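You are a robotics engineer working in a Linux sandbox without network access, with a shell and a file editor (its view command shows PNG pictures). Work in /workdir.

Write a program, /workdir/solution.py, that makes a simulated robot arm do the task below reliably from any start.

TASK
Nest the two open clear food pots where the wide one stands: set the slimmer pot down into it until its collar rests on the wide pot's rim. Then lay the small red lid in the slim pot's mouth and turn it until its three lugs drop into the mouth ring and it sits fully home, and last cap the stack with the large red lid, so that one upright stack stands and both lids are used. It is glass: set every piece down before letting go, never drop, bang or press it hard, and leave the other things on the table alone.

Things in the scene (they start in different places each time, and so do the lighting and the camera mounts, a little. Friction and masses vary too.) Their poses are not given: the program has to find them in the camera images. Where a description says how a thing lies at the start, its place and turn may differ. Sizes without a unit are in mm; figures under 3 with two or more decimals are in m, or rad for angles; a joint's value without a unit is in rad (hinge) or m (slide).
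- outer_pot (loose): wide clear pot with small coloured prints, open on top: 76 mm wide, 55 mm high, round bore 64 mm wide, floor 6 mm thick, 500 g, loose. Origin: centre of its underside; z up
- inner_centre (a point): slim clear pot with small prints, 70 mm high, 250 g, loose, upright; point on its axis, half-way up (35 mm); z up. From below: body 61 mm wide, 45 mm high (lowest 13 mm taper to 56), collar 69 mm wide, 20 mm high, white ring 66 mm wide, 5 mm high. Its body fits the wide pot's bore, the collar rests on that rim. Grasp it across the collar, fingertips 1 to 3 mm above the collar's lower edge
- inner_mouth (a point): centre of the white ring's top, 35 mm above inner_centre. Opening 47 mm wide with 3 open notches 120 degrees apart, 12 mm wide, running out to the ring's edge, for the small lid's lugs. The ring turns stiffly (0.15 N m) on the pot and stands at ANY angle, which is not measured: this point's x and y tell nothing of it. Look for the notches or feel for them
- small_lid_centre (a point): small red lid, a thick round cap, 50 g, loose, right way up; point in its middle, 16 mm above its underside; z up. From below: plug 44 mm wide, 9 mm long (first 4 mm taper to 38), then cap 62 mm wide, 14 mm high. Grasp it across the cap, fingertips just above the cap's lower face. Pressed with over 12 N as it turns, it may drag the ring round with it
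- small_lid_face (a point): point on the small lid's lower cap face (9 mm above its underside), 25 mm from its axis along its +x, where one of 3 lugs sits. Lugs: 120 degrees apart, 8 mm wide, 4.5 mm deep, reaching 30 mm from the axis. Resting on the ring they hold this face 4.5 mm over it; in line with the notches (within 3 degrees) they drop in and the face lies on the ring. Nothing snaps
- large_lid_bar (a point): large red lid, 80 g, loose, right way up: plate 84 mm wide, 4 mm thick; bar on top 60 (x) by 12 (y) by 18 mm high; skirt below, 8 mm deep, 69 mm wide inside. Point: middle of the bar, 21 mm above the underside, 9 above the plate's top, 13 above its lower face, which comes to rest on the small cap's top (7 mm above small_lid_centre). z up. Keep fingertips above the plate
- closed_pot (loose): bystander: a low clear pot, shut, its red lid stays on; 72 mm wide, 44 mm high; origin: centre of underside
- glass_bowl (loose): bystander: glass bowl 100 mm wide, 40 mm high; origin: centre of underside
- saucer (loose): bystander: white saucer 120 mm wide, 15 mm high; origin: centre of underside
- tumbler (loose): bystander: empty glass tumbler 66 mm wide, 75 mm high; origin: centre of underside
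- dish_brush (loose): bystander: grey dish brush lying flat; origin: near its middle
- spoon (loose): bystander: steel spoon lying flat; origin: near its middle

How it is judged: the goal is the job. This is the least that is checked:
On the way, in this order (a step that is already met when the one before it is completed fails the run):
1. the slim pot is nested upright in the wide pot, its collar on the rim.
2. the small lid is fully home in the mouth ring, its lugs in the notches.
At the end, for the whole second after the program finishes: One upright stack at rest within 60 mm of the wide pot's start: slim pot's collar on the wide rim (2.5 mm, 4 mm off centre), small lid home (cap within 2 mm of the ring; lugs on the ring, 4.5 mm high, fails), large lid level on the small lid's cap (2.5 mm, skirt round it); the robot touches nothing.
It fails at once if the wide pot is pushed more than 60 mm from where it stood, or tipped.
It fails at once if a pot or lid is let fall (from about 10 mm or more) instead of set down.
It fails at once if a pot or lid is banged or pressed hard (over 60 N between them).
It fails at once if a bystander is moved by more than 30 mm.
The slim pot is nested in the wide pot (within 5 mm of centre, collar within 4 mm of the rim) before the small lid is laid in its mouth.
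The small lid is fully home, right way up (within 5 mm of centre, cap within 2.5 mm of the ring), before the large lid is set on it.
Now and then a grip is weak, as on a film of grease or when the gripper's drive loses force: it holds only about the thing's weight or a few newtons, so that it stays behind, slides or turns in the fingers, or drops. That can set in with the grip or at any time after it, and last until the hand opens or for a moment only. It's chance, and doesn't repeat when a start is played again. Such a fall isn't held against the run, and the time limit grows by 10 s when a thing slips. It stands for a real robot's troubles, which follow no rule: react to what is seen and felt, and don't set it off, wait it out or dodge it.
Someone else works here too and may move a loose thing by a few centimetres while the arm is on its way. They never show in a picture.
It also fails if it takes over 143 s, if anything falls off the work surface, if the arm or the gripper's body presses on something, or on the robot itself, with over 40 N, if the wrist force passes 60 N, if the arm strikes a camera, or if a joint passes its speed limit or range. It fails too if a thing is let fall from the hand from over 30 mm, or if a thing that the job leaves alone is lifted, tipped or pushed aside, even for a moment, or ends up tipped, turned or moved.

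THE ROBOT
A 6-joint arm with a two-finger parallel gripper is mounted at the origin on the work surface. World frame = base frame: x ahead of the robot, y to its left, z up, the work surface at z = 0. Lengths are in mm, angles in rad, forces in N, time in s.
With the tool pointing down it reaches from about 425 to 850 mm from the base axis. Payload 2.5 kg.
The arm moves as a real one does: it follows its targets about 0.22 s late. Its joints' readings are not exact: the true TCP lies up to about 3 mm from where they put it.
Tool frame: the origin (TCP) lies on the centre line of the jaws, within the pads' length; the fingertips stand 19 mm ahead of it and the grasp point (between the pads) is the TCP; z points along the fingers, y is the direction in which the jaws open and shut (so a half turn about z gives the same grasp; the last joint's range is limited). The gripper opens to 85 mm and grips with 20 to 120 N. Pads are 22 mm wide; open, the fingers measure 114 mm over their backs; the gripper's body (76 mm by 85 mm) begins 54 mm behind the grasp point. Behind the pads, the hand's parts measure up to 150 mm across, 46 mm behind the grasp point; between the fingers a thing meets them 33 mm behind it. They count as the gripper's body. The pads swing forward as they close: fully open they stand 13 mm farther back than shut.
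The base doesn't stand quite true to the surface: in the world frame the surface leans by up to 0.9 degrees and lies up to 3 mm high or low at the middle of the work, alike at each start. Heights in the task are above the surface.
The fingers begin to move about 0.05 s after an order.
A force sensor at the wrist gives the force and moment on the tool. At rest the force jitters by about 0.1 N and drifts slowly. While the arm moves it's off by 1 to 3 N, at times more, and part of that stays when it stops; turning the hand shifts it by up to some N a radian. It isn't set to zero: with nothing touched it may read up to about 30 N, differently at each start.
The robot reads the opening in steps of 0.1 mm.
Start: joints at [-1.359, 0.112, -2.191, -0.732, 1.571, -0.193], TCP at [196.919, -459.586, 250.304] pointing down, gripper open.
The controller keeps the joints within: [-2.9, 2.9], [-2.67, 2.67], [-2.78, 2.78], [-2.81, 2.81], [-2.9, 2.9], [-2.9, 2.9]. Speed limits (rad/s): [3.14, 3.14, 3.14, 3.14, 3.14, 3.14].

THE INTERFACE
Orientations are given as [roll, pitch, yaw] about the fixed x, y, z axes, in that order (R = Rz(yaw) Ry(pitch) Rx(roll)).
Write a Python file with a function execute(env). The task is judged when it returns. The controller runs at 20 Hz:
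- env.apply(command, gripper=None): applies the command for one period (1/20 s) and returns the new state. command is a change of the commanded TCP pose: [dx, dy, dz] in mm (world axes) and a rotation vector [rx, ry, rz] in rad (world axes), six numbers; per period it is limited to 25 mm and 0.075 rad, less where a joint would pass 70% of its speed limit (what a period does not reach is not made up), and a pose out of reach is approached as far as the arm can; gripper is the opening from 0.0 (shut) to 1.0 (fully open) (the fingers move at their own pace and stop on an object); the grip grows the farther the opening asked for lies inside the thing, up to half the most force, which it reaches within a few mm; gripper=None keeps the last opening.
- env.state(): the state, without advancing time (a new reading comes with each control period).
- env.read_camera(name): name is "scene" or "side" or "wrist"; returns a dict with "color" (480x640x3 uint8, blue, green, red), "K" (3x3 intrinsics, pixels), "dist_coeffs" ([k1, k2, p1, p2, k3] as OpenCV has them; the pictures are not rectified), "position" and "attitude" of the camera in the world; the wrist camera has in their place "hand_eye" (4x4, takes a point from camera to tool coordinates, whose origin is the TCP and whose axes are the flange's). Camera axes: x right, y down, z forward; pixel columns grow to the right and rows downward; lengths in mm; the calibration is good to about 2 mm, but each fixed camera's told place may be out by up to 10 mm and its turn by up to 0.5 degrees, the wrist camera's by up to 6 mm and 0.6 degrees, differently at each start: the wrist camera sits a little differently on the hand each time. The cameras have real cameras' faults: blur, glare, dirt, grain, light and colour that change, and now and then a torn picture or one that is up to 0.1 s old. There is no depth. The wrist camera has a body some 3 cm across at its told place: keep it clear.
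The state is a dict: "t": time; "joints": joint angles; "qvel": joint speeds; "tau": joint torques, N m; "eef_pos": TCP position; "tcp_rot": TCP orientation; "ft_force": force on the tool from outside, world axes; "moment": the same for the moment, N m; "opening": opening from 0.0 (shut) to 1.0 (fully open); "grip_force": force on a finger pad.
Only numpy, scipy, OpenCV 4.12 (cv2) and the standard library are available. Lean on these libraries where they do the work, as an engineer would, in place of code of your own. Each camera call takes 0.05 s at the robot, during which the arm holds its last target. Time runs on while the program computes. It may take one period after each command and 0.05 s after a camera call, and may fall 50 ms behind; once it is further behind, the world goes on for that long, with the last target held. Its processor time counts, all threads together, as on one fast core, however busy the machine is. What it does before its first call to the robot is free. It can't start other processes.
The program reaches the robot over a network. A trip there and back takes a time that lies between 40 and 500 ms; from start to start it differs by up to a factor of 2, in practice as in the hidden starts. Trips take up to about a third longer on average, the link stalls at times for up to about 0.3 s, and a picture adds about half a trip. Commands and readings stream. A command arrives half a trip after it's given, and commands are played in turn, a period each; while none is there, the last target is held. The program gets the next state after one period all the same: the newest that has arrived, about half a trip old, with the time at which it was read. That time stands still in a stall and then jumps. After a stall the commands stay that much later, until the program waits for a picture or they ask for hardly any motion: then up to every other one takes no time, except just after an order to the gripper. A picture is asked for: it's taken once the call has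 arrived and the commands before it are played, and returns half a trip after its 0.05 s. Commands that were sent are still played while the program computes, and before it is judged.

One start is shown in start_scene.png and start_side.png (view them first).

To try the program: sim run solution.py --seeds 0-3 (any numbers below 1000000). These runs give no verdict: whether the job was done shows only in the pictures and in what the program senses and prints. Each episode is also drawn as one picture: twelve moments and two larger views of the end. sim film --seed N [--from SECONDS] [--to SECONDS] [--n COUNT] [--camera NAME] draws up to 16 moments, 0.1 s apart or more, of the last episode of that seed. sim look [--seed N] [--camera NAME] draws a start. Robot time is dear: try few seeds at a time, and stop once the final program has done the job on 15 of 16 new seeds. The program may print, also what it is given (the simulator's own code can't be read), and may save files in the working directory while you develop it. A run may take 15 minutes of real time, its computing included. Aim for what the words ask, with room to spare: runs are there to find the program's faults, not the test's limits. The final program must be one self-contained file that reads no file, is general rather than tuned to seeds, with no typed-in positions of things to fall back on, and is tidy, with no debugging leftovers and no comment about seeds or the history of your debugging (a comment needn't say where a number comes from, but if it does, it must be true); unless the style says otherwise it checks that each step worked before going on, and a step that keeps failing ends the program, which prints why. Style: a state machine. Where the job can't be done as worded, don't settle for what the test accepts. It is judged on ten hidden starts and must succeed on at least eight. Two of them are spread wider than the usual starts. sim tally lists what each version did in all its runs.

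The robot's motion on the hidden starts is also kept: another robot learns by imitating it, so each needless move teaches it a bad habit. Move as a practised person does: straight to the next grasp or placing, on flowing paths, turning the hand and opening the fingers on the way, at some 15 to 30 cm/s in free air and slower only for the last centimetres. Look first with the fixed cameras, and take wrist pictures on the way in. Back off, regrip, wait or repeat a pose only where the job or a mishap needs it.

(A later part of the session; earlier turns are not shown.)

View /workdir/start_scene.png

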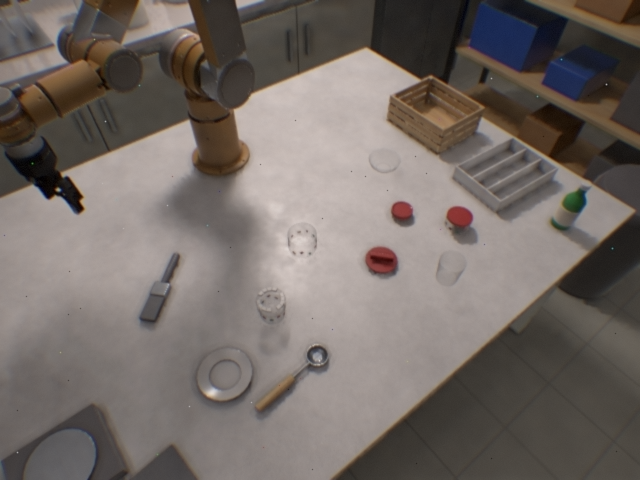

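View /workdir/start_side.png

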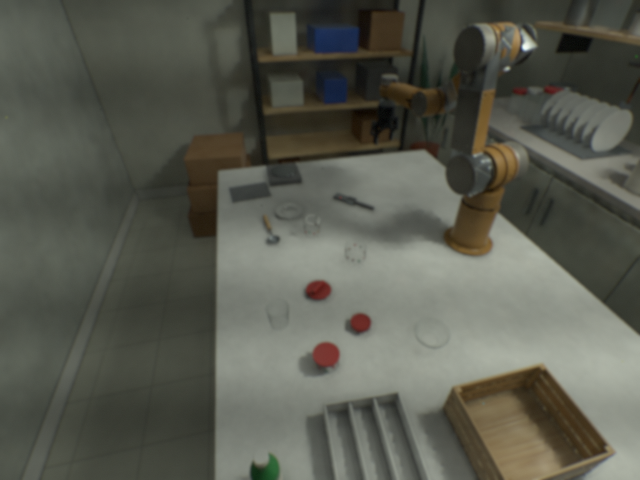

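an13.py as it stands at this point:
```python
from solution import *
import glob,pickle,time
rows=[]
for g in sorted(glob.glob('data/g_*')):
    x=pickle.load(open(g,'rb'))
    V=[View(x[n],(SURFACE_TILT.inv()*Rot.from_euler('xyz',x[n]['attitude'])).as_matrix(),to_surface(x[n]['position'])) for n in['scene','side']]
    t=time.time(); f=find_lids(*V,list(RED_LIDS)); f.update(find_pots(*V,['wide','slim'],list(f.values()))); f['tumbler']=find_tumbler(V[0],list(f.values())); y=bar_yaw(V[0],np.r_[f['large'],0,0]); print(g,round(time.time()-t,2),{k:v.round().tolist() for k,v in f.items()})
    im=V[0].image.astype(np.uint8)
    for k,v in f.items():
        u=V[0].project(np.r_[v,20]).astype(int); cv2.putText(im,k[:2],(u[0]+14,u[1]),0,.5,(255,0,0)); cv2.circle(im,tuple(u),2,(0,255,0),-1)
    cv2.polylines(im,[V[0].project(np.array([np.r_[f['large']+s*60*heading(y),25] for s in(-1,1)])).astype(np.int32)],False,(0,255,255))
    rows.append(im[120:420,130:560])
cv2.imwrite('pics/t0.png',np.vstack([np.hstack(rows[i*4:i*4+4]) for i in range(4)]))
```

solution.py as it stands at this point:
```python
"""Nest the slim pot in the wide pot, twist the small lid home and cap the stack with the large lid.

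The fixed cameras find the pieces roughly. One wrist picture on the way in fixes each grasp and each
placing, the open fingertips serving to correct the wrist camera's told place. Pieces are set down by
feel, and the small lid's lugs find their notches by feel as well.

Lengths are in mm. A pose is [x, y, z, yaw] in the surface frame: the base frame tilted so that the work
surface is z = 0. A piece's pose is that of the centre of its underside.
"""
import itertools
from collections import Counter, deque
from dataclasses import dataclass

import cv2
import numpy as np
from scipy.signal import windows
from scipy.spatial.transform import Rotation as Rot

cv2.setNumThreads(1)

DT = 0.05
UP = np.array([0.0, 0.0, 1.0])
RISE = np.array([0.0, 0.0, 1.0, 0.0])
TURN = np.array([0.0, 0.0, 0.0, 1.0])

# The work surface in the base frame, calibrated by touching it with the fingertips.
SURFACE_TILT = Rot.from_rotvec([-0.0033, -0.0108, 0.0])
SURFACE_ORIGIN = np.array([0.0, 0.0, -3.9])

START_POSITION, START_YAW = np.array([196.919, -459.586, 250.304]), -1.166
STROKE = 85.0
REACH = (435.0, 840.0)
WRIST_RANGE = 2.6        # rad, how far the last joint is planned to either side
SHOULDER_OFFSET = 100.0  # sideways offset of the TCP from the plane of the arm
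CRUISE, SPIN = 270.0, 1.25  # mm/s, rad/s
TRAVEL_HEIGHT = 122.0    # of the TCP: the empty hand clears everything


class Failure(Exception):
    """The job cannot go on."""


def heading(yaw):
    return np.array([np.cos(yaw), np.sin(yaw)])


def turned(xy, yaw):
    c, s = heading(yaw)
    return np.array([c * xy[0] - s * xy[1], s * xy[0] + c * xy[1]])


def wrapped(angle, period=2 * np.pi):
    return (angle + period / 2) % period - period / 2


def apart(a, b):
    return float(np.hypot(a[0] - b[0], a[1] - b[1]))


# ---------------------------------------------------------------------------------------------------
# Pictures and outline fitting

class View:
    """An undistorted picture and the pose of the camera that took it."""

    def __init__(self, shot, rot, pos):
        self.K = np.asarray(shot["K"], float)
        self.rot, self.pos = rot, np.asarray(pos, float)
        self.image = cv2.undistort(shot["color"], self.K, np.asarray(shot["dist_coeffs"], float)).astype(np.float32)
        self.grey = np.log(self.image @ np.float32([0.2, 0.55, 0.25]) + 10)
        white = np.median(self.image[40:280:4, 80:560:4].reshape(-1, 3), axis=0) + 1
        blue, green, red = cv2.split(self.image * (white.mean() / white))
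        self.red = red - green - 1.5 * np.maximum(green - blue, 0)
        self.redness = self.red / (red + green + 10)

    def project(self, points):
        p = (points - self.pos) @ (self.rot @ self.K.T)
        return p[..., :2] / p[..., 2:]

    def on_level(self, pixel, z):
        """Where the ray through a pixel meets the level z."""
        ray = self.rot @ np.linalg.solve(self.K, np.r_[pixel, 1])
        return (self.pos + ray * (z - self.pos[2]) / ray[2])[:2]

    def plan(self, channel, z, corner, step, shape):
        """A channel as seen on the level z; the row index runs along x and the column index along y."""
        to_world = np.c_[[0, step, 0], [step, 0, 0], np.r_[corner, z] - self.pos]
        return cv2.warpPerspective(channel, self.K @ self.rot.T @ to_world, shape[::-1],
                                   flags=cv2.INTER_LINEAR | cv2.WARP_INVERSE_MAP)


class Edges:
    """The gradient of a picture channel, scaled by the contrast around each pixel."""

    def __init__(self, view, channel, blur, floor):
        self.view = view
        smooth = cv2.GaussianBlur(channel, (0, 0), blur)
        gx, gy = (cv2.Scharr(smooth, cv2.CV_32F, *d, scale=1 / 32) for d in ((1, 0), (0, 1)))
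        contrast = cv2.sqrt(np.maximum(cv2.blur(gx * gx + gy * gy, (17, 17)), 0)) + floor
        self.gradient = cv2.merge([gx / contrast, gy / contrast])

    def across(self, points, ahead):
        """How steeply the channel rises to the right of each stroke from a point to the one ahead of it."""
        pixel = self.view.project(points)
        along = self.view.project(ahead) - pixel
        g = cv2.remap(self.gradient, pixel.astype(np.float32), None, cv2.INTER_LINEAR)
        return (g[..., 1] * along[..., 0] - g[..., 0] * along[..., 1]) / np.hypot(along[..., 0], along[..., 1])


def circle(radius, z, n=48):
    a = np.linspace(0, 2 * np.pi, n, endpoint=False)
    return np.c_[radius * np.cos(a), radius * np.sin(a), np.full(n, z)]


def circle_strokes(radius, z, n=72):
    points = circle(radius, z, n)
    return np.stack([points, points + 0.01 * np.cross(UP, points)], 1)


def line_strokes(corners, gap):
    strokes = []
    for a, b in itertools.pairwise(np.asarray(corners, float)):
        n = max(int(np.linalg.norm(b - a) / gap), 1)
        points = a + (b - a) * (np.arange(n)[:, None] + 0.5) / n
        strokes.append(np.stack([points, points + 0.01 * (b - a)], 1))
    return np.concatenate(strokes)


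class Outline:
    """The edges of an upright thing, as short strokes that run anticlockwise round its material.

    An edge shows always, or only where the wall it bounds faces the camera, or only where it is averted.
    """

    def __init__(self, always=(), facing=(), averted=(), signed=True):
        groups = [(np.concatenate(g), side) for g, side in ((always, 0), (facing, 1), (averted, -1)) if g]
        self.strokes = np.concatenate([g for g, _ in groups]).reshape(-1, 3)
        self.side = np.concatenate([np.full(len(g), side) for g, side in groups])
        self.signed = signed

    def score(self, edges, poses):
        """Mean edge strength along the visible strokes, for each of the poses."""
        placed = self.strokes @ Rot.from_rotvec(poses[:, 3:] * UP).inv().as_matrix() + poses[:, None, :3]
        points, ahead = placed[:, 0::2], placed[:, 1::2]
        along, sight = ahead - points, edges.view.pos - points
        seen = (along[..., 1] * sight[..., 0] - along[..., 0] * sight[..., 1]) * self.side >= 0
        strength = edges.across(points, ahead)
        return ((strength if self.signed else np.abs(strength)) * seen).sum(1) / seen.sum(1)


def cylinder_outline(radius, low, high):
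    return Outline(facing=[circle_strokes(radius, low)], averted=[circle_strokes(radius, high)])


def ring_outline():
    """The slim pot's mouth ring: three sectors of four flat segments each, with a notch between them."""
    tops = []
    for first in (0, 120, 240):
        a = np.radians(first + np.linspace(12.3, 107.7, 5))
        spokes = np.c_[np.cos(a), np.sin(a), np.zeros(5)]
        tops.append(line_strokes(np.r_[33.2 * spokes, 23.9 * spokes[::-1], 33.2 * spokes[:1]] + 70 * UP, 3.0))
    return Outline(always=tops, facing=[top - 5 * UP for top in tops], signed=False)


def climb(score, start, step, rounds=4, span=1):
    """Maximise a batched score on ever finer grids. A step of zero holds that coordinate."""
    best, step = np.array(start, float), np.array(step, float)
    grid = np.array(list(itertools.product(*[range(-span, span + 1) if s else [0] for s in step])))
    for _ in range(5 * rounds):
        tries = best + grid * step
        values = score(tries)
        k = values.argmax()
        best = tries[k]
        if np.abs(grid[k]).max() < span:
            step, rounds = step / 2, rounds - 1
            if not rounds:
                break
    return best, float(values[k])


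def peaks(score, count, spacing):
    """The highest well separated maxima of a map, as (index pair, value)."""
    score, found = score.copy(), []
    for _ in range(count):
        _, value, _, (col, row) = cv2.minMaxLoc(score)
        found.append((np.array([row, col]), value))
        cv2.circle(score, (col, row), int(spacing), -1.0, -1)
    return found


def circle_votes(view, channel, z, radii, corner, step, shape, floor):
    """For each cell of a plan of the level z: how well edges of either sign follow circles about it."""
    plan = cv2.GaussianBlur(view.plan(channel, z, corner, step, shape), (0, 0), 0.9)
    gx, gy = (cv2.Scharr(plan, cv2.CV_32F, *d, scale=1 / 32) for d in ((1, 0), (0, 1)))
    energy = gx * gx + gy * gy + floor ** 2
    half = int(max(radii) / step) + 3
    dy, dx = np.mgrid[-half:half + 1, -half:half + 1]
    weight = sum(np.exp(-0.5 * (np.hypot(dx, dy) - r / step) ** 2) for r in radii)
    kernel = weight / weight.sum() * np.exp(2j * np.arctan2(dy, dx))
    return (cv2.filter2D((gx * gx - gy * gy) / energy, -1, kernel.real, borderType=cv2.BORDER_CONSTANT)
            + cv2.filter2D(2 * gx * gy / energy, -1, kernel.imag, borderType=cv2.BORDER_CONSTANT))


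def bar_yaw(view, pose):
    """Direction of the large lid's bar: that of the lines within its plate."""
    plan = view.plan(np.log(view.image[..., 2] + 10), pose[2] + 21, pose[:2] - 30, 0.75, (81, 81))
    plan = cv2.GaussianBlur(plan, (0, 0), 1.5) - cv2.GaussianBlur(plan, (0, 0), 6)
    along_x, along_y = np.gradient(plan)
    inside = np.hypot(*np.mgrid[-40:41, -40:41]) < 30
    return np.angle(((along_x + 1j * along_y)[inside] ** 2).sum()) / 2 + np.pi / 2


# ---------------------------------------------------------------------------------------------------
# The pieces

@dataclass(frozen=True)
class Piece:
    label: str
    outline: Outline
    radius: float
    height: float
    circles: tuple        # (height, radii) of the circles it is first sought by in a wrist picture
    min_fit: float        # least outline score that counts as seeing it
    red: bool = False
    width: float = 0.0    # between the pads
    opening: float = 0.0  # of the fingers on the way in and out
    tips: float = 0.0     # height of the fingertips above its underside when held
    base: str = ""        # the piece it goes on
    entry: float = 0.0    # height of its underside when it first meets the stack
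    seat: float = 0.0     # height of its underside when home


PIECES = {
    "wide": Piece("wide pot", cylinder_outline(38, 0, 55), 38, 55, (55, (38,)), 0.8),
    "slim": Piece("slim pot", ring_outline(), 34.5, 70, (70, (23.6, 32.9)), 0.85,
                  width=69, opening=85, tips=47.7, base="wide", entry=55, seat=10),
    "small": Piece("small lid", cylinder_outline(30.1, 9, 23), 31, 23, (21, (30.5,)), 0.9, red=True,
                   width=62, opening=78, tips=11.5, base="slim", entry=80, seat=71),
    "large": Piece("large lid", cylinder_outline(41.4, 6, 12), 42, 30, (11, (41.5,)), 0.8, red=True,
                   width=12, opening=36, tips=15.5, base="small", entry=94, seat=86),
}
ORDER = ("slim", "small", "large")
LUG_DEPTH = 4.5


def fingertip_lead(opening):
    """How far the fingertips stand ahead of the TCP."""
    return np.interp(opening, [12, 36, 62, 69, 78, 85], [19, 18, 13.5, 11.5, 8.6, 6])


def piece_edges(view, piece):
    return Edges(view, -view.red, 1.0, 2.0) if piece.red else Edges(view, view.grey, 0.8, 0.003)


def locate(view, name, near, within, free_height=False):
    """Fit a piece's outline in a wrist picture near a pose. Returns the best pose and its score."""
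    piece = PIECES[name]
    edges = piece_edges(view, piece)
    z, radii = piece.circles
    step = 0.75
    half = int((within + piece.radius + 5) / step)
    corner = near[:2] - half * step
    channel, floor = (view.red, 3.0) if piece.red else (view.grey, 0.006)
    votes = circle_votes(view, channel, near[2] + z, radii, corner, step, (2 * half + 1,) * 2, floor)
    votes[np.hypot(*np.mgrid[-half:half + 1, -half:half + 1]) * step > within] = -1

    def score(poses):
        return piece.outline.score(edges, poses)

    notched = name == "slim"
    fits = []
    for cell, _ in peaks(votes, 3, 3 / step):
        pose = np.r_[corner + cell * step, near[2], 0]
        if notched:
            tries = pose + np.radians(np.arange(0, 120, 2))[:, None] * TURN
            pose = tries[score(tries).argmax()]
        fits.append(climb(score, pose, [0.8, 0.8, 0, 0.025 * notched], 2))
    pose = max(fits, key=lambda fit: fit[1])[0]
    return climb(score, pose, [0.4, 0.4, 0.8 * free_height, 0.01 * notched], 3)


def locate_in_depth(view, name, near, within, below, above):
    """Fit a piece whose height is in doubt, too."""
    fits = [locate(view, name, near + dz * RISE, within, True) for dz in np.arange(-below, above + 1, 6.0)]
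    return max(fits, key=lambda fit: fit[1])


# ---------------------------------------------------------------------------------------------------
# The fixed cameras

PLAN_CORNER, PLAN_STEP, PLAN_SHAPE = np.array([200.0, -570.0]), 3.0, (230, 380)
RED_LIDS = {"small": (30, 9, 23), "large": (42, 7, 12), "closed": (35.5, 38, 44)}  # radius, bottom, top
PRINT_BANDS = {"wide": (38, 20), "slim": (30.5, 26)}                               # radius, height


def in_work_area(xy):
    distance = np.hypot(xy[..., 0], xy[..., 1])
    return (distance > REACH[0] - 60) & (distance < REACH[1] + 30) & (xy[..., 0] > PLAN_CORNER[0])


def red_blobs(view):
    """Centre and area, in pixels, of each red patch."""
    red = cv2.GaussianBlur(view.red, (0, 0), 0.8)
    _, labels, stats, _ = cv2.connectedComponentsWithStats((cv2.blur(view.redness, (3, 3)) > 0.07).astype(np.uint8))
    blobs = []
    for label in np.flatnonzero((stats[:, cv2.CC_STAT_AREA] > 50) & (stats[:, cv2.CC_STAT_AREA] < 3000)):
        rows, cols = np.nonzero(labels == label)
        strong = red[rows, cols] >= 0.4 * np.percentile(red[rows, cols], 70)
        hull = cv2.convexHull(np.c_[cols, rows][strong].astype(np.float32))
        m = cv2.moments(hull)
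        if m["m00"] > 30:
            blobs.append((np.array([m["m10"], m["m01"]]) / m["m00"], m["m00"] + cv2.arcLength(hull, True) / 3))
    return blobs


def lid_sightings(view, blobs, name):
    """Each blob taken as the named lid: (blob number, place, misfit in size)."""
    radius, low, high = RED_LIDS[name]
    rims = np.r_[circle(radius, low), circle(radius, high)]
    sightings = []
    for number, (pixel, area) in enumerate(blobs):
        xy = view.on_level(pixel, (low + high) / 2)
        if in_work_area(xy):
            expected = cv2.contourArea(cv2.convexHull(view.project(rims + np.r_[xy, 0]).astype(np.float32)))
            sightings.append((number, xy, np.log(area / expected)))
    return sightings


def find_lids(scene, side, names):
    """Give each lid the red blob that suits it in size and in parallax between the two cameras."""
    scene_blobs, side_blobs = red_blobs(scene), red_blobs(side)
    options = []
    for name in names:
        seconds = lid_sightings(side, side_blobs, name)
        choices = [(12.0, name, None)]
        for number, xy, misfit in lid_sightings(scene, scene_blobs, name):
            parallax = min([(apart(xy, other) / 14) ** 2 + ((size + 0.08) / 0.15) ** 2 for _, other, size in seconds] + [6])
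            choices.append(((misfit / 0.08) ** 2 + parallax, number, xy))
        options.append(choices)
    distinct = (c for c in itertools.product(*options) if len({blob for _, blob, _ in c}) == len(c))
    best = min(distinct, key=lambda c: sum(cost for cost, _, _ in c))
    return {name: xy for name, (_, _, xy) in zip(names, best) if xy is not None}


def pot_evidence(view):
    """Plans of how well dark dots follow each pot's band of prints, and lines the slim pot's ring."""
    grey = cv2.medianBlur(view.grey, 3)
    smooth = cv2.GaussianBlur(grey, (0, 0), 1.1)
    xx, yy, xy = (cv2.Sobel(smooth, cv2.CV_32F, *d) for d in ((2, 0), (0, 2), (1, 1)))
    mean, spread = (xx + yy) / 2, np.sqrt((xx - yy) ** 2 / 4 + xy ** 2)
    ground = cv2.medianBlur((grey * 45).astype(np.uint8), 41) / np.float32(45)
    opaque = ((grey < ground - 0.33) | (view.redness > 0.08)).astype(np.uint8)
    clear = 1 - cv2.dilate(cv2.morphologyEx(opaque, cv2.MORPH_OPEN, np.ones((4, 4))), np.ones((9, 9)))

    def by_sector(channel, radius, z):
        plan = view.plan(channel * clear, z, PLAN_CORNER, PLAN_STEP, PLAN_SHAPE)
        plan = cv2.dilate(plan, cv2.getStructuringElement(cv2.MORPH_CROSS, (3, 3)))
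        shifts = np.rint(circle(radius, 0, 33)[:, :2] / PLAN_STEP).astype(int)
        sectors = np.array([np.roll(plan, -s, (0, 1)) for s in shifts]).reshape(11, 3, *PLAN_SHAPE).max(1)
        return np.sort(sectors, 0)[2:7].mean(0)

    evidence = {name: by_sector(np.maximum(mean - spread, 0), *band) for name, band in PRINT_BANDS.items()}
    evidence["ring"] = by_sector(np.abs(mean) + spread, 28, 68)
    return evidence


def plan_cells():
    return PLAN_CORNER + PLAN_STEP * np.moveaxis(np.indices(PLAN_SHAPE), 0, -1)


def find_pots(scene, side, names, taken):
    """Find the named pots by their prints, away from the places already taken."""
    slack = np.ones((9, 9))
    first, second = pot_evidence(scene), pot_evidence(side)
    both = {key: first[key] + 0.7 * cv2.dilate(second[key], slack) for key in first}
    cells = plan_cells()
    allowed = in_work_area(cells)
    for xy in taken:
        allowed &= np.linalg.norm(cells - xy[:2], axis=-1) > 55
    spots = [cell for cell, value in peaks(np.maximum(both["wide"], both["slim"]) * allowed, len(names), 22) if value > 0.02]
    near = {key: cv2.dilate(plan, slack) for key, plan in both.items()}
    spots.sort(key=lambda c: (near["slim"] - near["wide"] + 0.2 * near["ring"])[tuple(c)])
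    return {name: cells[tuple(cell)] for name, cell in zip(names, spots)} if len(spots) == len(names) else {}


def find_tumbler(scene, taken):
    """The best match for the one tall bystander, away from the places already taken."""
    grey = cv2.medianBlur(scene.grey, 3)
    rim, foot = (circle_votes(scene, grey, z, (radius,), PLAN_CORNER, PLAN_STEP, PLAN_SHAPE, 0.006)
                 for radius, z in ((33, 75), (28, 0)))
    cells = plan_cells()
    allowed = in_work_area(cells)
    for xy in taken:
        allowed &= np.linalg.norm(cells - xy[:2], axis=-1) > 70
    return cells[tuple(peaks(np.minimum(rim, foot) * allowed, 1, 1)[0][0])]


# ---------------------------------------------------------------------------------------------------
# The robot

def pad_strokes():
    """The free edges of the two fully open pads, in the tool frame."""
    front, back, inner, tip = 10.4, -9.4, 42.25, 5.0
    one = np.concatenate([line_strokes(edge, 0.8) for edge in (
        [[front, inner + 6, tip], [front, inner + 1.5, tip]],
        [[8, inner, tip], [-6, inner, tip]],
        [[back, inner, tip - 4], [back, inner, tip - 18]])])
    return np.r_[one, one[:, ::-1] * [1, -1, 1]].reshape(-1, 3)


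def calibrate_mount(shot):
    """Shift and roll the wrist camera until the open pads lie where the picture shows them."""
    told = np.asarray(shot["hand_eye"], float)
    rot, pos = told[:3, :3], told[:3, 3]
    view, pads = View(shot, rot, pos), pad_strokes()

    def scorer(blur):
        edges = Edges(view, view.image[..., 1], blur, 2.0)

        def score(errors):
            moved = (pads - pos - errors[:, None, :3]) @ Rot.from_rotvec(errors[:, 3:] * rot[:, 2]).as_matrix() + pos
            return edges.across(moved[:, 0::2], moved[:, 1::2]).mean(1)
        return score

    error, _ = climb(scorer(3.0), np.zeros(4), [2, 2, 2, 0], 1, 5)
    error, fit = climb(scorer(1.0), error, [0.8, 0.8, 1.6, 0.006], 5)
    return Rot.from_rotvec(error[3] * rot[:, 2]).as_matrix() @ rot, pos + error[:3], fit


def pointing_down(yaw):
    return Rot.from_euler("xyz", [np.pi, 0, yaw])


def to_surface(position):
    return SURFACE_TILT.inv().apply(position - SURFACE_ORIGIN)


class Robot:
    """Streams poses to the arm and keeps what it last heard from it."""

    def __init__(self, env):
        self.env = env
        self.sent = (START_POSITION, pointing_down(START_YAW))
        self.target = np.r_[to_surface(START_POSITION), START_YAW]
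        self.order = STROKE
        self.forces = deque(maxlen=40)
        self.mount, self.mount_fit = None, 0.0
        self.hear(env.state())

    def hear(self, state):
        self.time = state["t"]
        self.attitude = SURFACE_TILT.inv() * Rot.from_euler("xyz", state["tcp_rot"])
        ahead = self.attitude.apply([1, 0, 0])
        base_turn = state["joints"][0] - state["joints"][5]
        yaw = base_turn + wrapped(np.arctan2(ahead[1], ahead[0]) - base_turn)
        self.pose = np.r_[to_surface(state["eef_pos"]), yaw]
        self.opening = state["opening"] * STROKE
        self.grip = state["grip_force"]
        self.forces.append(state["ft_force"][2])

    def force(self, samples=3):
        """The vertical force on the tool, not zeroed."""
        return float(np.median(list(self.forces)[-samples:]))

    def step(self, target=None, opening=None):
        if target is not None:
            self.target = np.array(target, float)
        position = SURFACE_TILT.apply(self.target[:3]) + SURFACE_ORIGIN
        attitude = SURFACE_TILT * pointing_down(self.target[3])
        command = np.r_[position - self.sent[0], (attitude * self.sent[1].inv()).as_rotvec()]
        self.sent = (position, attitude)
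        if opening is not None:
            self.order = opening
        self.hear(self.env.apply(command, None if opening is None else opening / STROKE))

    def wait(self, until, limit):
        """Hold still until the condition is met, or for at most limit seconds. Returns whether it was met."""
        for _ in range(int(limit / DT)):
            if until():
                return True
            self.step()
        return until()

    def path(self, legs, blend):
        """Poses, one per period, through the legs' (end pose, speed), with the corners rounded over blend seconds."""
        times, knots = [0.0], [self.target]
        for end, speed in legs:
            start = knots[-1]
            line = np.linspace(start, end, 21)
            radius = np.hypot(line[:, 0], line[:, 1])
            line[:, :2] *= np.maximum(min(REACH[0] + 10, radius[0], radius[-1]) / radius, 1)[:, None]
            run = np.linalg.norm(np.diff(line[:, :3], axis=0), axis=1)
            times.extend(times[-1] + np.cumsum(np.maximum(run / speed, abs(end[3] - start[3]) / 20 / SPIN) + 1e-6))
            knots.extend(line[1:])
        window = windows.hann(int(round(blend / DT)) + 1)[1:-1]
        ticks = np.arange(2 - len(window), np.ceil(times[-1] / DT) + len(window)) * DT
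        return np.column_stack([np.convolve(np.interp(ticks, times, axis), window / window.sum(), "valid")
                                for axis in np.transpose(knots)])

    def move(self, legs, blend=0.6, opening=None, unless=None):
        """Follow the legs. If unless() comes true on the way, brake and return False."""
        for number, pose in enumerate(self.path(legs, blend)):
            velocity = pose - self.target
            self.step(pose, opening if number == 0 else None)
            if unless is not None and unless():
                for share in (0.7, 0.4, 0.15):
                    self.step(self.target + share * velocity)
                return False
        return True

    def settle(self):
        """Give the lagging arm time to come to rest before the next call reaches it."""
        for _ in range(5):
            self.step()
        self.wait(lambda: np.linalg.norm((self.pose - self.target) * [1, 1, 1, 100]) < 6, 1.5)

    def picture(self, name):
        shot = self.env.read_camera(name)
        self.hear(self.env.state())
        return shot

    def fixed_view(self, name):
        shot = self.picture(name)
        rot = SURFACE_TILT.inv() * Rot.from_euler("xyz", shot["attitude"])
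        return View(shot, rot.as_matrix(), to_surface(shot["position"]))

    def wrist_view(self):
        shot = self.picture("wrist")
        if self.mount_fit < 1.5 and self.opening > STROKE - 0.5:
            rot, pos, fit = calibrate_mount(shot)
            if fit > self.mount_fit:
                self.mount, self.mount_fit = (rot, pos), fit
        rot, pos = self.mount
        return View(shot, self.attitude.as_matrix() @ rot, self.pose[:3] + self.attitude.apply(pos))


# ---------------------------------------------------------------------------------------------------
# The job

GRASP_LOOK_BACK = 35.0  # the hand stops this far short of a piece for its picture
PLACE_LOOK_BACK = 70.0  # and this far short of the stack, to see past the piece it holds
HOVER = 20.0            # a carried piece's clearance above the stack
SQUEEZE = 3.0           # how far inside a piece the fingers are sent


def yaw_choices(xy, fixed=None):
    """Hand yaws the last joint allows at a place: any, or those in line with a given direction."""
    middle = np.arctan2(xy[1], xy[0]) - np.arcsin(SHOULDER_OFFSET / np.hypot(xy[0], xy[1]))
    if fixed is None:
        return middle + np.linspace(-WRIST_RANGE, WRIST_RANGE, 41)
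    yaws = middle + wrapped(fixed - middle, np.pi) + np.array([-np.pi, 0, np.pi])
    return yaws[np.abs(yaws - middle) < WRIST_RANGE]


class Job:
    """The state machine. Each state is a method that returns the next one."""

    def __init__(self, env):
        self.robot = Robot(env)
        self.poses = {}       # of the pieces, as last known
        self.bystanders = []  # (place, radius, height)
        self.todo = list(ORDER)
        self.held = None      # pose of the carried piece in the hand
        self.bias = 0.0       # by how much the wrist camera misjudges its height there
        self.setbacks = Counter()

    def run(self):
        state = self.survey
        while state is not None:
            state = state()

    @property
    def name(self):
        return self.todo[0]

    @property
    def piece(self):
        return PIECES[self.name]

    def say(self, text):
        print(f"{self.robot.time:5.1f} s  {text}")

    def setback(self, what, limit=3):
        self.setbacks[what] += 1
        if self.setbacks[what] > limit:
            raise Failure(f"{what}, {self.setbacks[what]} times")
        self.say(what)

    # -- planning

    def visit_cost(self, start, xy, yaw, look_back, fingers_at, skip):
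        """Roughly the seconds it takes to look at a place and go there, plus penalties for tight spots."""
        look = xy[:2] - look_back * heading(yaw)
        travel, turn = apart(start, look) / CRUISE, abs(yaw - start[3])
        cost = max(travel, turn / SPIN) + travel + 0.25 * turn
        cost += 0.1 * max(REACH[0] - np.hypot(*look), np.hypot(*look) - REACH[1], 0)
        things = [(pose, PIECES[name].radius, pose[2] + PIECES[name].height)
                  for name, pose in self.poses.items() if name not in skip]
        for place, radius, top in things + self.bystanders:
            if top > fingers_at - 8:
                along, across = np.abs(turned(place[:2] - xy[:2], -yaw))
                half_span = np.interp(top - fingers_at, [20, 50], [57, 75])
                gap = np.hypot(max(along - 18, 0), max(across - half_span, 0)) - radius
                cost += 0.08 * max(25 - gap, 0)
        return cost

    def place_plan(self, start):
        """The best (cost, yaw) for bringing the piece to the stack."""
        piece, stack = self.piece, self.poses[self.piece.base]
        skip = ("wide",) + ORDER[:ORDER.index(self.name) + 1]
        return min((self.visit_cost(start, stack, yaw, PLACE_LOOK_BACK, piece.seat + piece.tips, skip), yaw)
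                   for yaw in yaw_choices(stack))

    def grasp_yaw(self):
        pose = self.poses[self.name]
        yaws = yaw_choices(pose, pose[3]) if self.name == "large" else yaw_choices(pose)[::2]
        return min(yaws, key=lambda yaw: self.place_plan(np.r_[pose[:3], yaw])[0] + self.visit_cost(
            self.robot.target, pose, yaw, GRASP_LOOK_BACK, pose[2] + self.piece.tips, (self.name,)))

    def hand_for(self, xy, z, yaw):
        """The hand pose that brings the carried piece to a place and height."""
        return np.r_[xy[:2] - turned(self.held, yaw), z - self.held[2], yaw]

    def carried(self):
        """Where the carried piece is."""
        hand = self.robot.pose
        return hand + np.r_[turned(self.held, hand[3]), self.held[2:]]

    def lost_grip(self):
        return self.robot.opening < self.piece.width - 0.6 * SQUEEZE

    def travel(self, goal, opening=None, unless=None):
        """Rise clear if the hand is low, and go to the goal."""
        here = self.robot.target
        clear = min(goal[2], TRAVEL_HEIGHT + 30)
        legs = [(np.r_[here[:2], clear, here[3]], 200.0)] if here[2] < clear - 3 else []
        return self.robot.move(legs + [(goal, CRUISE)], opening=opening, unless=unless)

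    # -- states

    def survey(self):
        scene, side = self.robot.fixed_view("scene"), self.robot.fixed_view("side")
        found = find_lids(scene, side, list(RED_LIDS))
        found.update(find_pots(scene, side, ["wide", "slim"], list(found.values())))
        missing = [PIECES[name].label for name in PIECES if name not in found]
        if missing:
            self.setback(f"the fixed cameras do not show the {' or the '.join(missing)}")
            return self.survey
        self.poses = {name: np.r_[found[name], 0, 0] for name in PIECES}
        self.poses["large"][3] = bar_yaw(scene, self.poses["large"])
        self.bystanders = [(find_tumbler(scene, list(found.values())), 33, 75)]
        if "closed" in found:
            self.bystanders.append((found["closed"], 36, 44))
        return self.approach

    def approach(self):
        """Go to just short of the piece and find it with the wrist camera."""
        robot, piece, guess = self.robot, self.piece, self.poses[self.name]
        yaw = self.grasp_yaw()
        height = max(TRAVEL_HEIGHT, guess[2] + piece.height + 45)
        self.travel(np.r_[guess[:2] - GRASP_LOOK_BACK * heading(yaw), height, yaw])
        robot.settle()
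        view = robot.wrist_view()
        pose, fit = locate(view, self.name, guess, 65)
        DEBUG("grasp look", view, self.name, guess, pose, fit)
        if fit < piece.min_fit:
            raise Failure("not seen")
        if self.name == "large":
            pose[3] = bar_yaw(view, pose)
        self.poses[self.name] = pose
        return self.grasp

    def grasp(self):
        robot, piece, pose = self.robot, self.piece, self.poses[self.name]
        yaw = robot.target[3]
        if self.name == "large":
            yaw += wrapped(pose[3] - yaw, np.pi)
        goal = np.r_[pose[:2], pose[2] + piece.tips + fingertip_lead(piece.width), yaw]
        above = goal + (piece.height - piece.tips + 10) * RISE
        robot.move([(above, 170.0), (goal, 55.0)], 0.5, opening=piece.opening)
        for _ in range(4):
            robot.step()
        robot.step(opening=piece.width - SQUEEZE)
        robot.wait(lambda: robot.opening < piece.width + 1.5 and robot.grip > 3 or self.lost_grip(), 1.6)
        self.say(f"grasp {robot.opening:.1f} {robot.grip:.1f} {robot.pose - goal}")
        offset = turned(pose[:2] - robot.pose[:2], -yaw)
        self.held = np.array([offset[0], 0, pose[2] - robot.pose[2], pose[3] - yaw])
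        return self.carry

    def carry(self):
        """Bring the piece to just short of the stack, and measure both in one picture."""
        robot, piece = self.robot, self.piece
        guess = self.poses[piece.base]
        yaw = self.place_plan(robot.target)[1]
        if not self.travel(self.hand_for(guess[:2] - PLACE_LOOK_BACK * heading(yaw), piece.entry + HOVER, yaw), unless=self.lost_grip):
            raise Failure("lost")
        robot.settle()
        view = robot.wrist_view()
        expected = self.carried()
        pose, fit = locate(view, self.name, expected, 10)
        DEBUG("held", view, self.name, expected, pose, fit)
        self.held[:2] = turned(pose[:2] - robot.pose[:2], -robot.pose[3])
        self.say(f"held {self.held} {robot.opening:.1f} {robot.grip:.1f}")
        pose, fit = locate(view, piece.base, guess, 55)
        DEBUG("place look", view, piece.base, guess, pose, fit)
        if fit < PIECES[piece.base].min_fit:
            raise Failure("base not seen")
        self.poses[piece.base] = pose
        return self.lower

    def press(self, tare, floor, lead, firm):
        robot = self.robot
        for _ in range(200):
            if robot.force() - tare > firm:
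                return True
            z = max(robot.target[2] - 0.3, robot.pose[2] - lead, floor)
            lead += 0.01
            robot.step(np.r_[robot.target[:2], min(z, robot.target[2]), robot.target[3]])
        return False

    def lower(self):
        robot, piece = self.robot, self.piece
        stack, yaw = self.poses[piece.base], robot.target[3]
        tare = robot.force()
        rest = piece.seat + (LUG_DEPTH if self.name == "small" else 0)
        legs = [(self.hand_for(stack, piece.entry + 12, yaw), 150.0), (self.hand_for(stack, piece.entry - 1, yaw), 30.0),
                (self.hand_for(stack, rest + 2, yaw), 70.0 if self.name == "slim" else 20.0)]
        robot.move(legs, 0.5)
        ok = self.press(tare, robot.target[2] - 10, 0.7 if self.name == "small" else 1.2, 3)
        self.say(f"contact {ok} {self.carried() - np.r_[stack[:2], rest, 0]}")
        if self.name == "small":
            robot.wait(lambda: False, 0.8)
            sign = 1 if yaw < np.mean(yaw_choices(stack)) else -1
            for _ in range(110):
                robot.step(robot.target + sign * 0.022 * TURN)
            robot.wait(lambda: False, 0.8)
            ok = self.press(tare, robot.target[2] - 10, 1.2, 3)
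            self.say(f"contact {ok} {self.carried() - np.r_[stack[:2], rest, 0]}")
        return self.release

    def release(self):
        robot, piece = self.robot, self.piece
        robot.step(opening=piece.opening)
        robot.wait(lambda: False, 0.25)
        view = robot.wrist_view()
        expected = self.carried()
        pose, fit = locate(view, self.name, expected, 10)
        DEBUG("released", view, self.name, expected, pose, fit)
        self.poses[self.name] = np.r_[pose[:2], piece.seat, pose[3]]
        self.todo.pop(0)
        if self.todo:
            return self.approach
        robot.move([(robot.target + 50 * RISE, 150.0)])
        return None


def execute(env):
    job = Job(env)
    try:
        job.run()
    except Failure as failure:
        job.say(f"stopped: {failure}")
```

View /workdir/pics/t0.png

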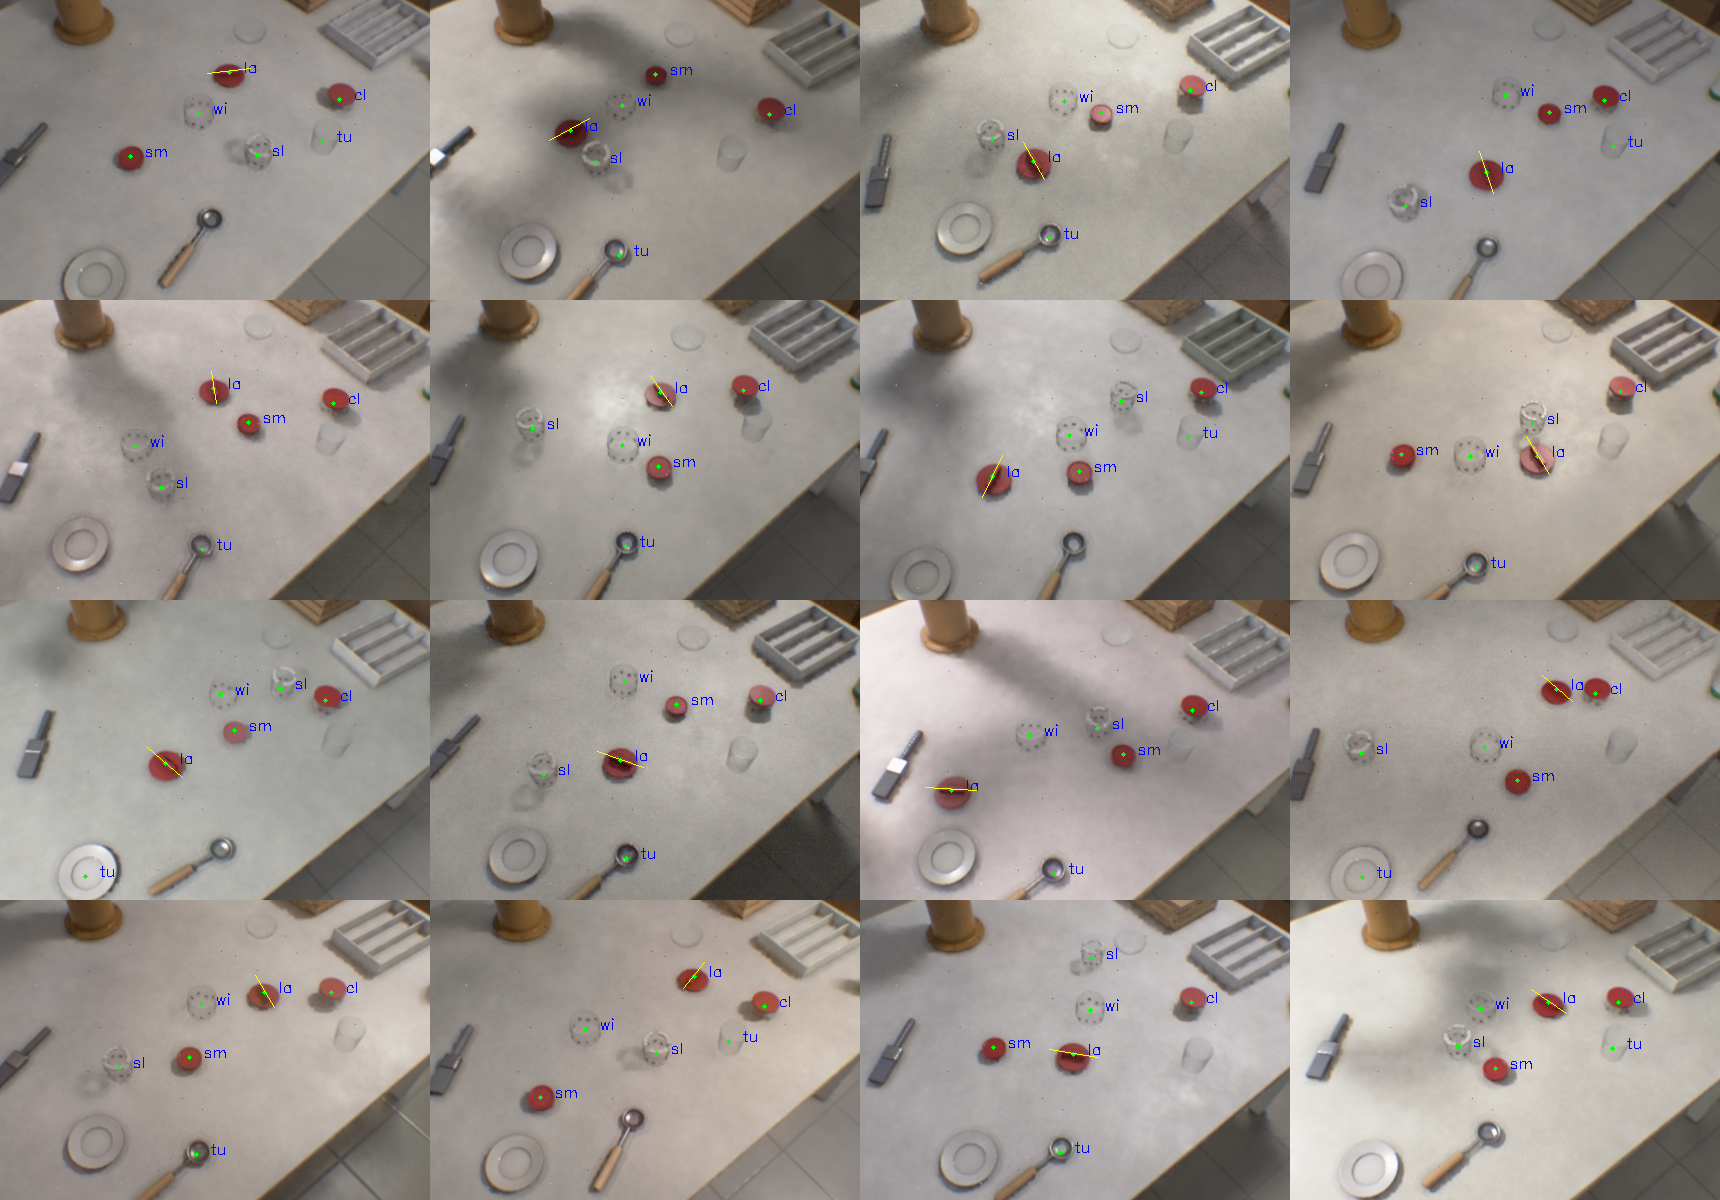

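```bash
cd /workdir; python3 - <<'E'
s=open('solution.py').read()
s=s.replace('''    allowed = in_work_area(cells)
    for xy in taken:
        allowed &= np.linalg.norm(cells - xy[:2], axis=-1) > 70
''','''    contrast = cv2.morphologyEx(scene.plan(grey, 0, PLAN_CORNER, PLAN_STEP, PLAN_SHAPE), cv2.MORPH_GRADIENT, np.ones((3, 3)))
    allowed = in_work_area(cells) & (cv2.blur(contrast, (21, 21)) < 0.06)
    for xy in taken:
        allowed &= np.linalg.norm(cells - xy[:2], axis=-1) > 70
''')
open('solution.py','w').write(s)
E
python3 an13.py | sed 's/{.*tumbler/ /'; cat solution.py tail.txt > dev.py; time sim run dev.py --seeds 1
```

```text
data/g_27720.pkl 0.15  ': [770.0, 204.0]}
data/g_28336.pkl 0.15  ': [734.0, 150.0]}
data/g_34164.pkl 0.14  ': [740.0, 228.0]}
data/g_35092.pkl 0.14  ': [782.0, 234.0]}
data/g_36841.pkl 0.13  ': [755.0, 303.0]}
data/g_37422.pkl 0.14  ': [674.0, -378.0]}
data/g_39070.pkl 0.14  ': [767.0, 258.0]}
data/g_39527.pkl 0.13  ': [767.0, 240.0]}
data/g_40014.pkl 0.13  ': [710.0, -408.0]}
data/g_42548.pkl 0.14  ': [788.0, 162.0]}
data/g_49983.pkl 0.14  ': [749.0, 234.0]}
data/g_51998.pkl 0.14  ': [698.0, -414.0]}
data/g_52355.pkl 0.14  ': [797.0, 273.0]}
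data/g_52866.pkl 0.14  ': [737.0, 168.0]}
data/g_56530.pkl 0.14  ': [689.0, -351.0]}
data/g_70152.pkl 0.14  ': [758.0, 210.0]}
seed 1: ran (10.89 s, 0.28 s of it while the program computed)
  peaks (forces smoothed over 0.04 s; joint_speed as a share of its limit): {'wrist_N': 6.8, 'joint_speed': 0.21}
  printed:
            grasp look slim [575. 213.   0.   0.] [-3.65  2.55  0.  ] 1.15
      8.9 s  grasp 67.1 38.0 [ 0.34 -0.    0.68  0.  ]
      9.1 s  stopped: lost
    key 39070 mount fit 1.95
seed 1 drawn, picture: /workdir/pics/film_21_1.png
1 run

real	0m15.242s
user	0m0.025s
sys	0m0.008s
```

```bash
cd /workdir; python3 - <<'E'
s=open('solution.py').read()
s=s.replace("return self.robot.opening < self.piece.width - 0.6 * SQUEEZE","return self.robot.grip < 1 and self.robot.opening < self.piece.width - 0.6 * SQUEEZE")
s=s.replace("SQUEEZE = 3.0 ","SQUEEZE = 2.5 ")
open('solution.py','w').write(s)
E
cat solution.py tail.txt > dev.py; time sim run dev.py --seeds 1-2
```

```text
seed 1: ran (57.42 s, 0.41 s of it while the program computed)
  peaks (forces smoothed over 0.04 s; joint_speed as a share of its limit): {'wrist_N': 15.44, 'joint_speed': 0.42}
  printed:
            grasp look slim [575. 213.   0.   0.] [-3.55  2.35  0.  ] 1.14
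      8.9 s  grasp 67.4 27.4 [ 0.28 -0.01  0.6  -0.  ]
            held slim [555.76  97.39  74.99   0.68] [ 0.1  -0.45  0.  ] 1.3
     11.6 s  held [  0.33  -0.03 -59.8    1.98] 67.1 37.6
            place look wide [575.  30.   0.   0.] [0.4  2.35 0.  ] 1.65
     16.2 s  contact True [ 0.47 -0.04  0.06  0.68]
            released slim [575.75  32.24   8.63   0.68] [0.  0.9 0. ] 1.15
            grasp look small [669.14 -21.     0.     0.  ] [-3.35 -0.2   0.  ] 1.6
     22.3 s  grasp 60.9 16.3 [ 0.19 -0.03  0.47  0.  ]
            held small [592.29 101.17 100.51  -0.59] [-0.2 -0.7  0. ] 1.23
     25.3 s  held [  0.63  -0.03 -25.47   1.22] 60.2 37.1
            place look slim [575.75  33.14  10.     0.68] [0.7  0.35 0.  ] 1.17
     32.1 s  contact True [ 0.15 -0.07 -4.12 -0.59]
     39.2 s  contact True [ 1.97  0.95 -4.18  1.81]
            released small [577.03  34.63  69.36   1.83] [-0.35 -0.75  0.  ] 1.05
            grasp look large [ 553.04 -186.98    0.      2.16] [-5.6 -0.5  0. ] 1.68
     46.0 s  grasp 10.6 47.4 [ 0.23 -0.11  0.45 -0.  ]
            held large [506.79  32.81 114.29   3.16] [-0.2  0.3  0. ] 0.88
     49.5 s  held [ -0.4    0.3  -34.95   3.14] 10.5 49.9
            place look small [576.68  33.88  71.     0.  ] [1.4 0.3 0. ] 1.48
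     53.6 s  contact True [ 0.26 -0.06 -0.03  3.16]
            released large [577.79  34.22  83.93   3.16] [-0.05  0.8   0.  ] 0.8
    key 39070 mount fit 1.95
seed 2: ran (47.53 s, 0.41 s of it while the program computed)
  peaks (forces smoothed over 0.04 s; joint_speed as a share of its limit): {'wrist_N': 14.08, 'joint_speed': 0.28}; upsets: ['inner_pot was moved 19 mm at 2.8 s']
  printed:
            grasp look slim [ 524. -219.    0.    0.] [ 21.3  -16.55   0.  ] 1.24
      6.1 s  grasp 67.2 44.6 [ 0.48 -0.41  1.05 -0.  ]
            held slim [475.19 -11.42  75.01   1.08] [-0.05  0.15  0.  ] 1.03
      8.8 s  held [ -0.11   0.08 -60.25  -0.26] 67.2 46.0
            place look wide [491.  57.   0.   0.] [ 3.55 -8.1   0.  ] 1.73
     12.7 s  contact True [ 0.33 -0.06 -0.11  1.08]
            released slim [494.95  48.87   8.6    1.08] [ 0.1 -0.8  0. ] 1.08
            grasp look small [603.29 -68.03   0.     0.  ] [ 3.75 -9.4   0.  ] 1.66
     18.0 s  grasp 60.2 35.2 [ 0.39 -0.15  0.9   0.  ]
            held small [522.66 -16.44 100.01   0.43] [-0.75  1.55  0.  ] 1.31
     20.5 s  held [  1.86   0.08 -25.9   -1.54] 60.2 37.0
            place look slim [495.05  48.07  10.     1.09] [-0.8  0.   0. ] 1.59
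     24.1 s  contact True [ 0.19 -0.04  0.05  0.43]
     33.0 s  contact True [ 2.56 -2.46 -4.47 -1.99]
            released small [496.8   45.42  69.46  -1.99] [-0.5   0.85  0.  ] 1.2
            grasp look large [563.32 216.76   0.     2.84] [ 4.7  -9.25  0.  ] 1.72
     38.3 s  grasp 11.6 6.8 [ 0.11 -0.07  0.26  0.  ]
            held large [459.71 106.02 114.02   2.12] [-0.15  0.7   0.  ] 1.08
     40.9 s  held [ -0.8    0.24 -34.76   3.14] 10.5 49.8
            place look small [496.3   46.27  71.     0.  ] [ 0.55 -0.9   0.  ] 1.54
     44.2 s  contact True [ 0.24 -0.01  0.22  2.12]
            released large [496.82  45.34  84.64   2.12] [0.8 0.5 0. ] 0.97
    key 52355 mount fit 1.96
seed 1 drawn, picture: /workdir/pics/film_23_1.png
seed 2 drawn, picture: /workdir/pics/film_23_2.png
2 run

real	1m29.940s
user	0m0.030s
sys	0m0.011s
```

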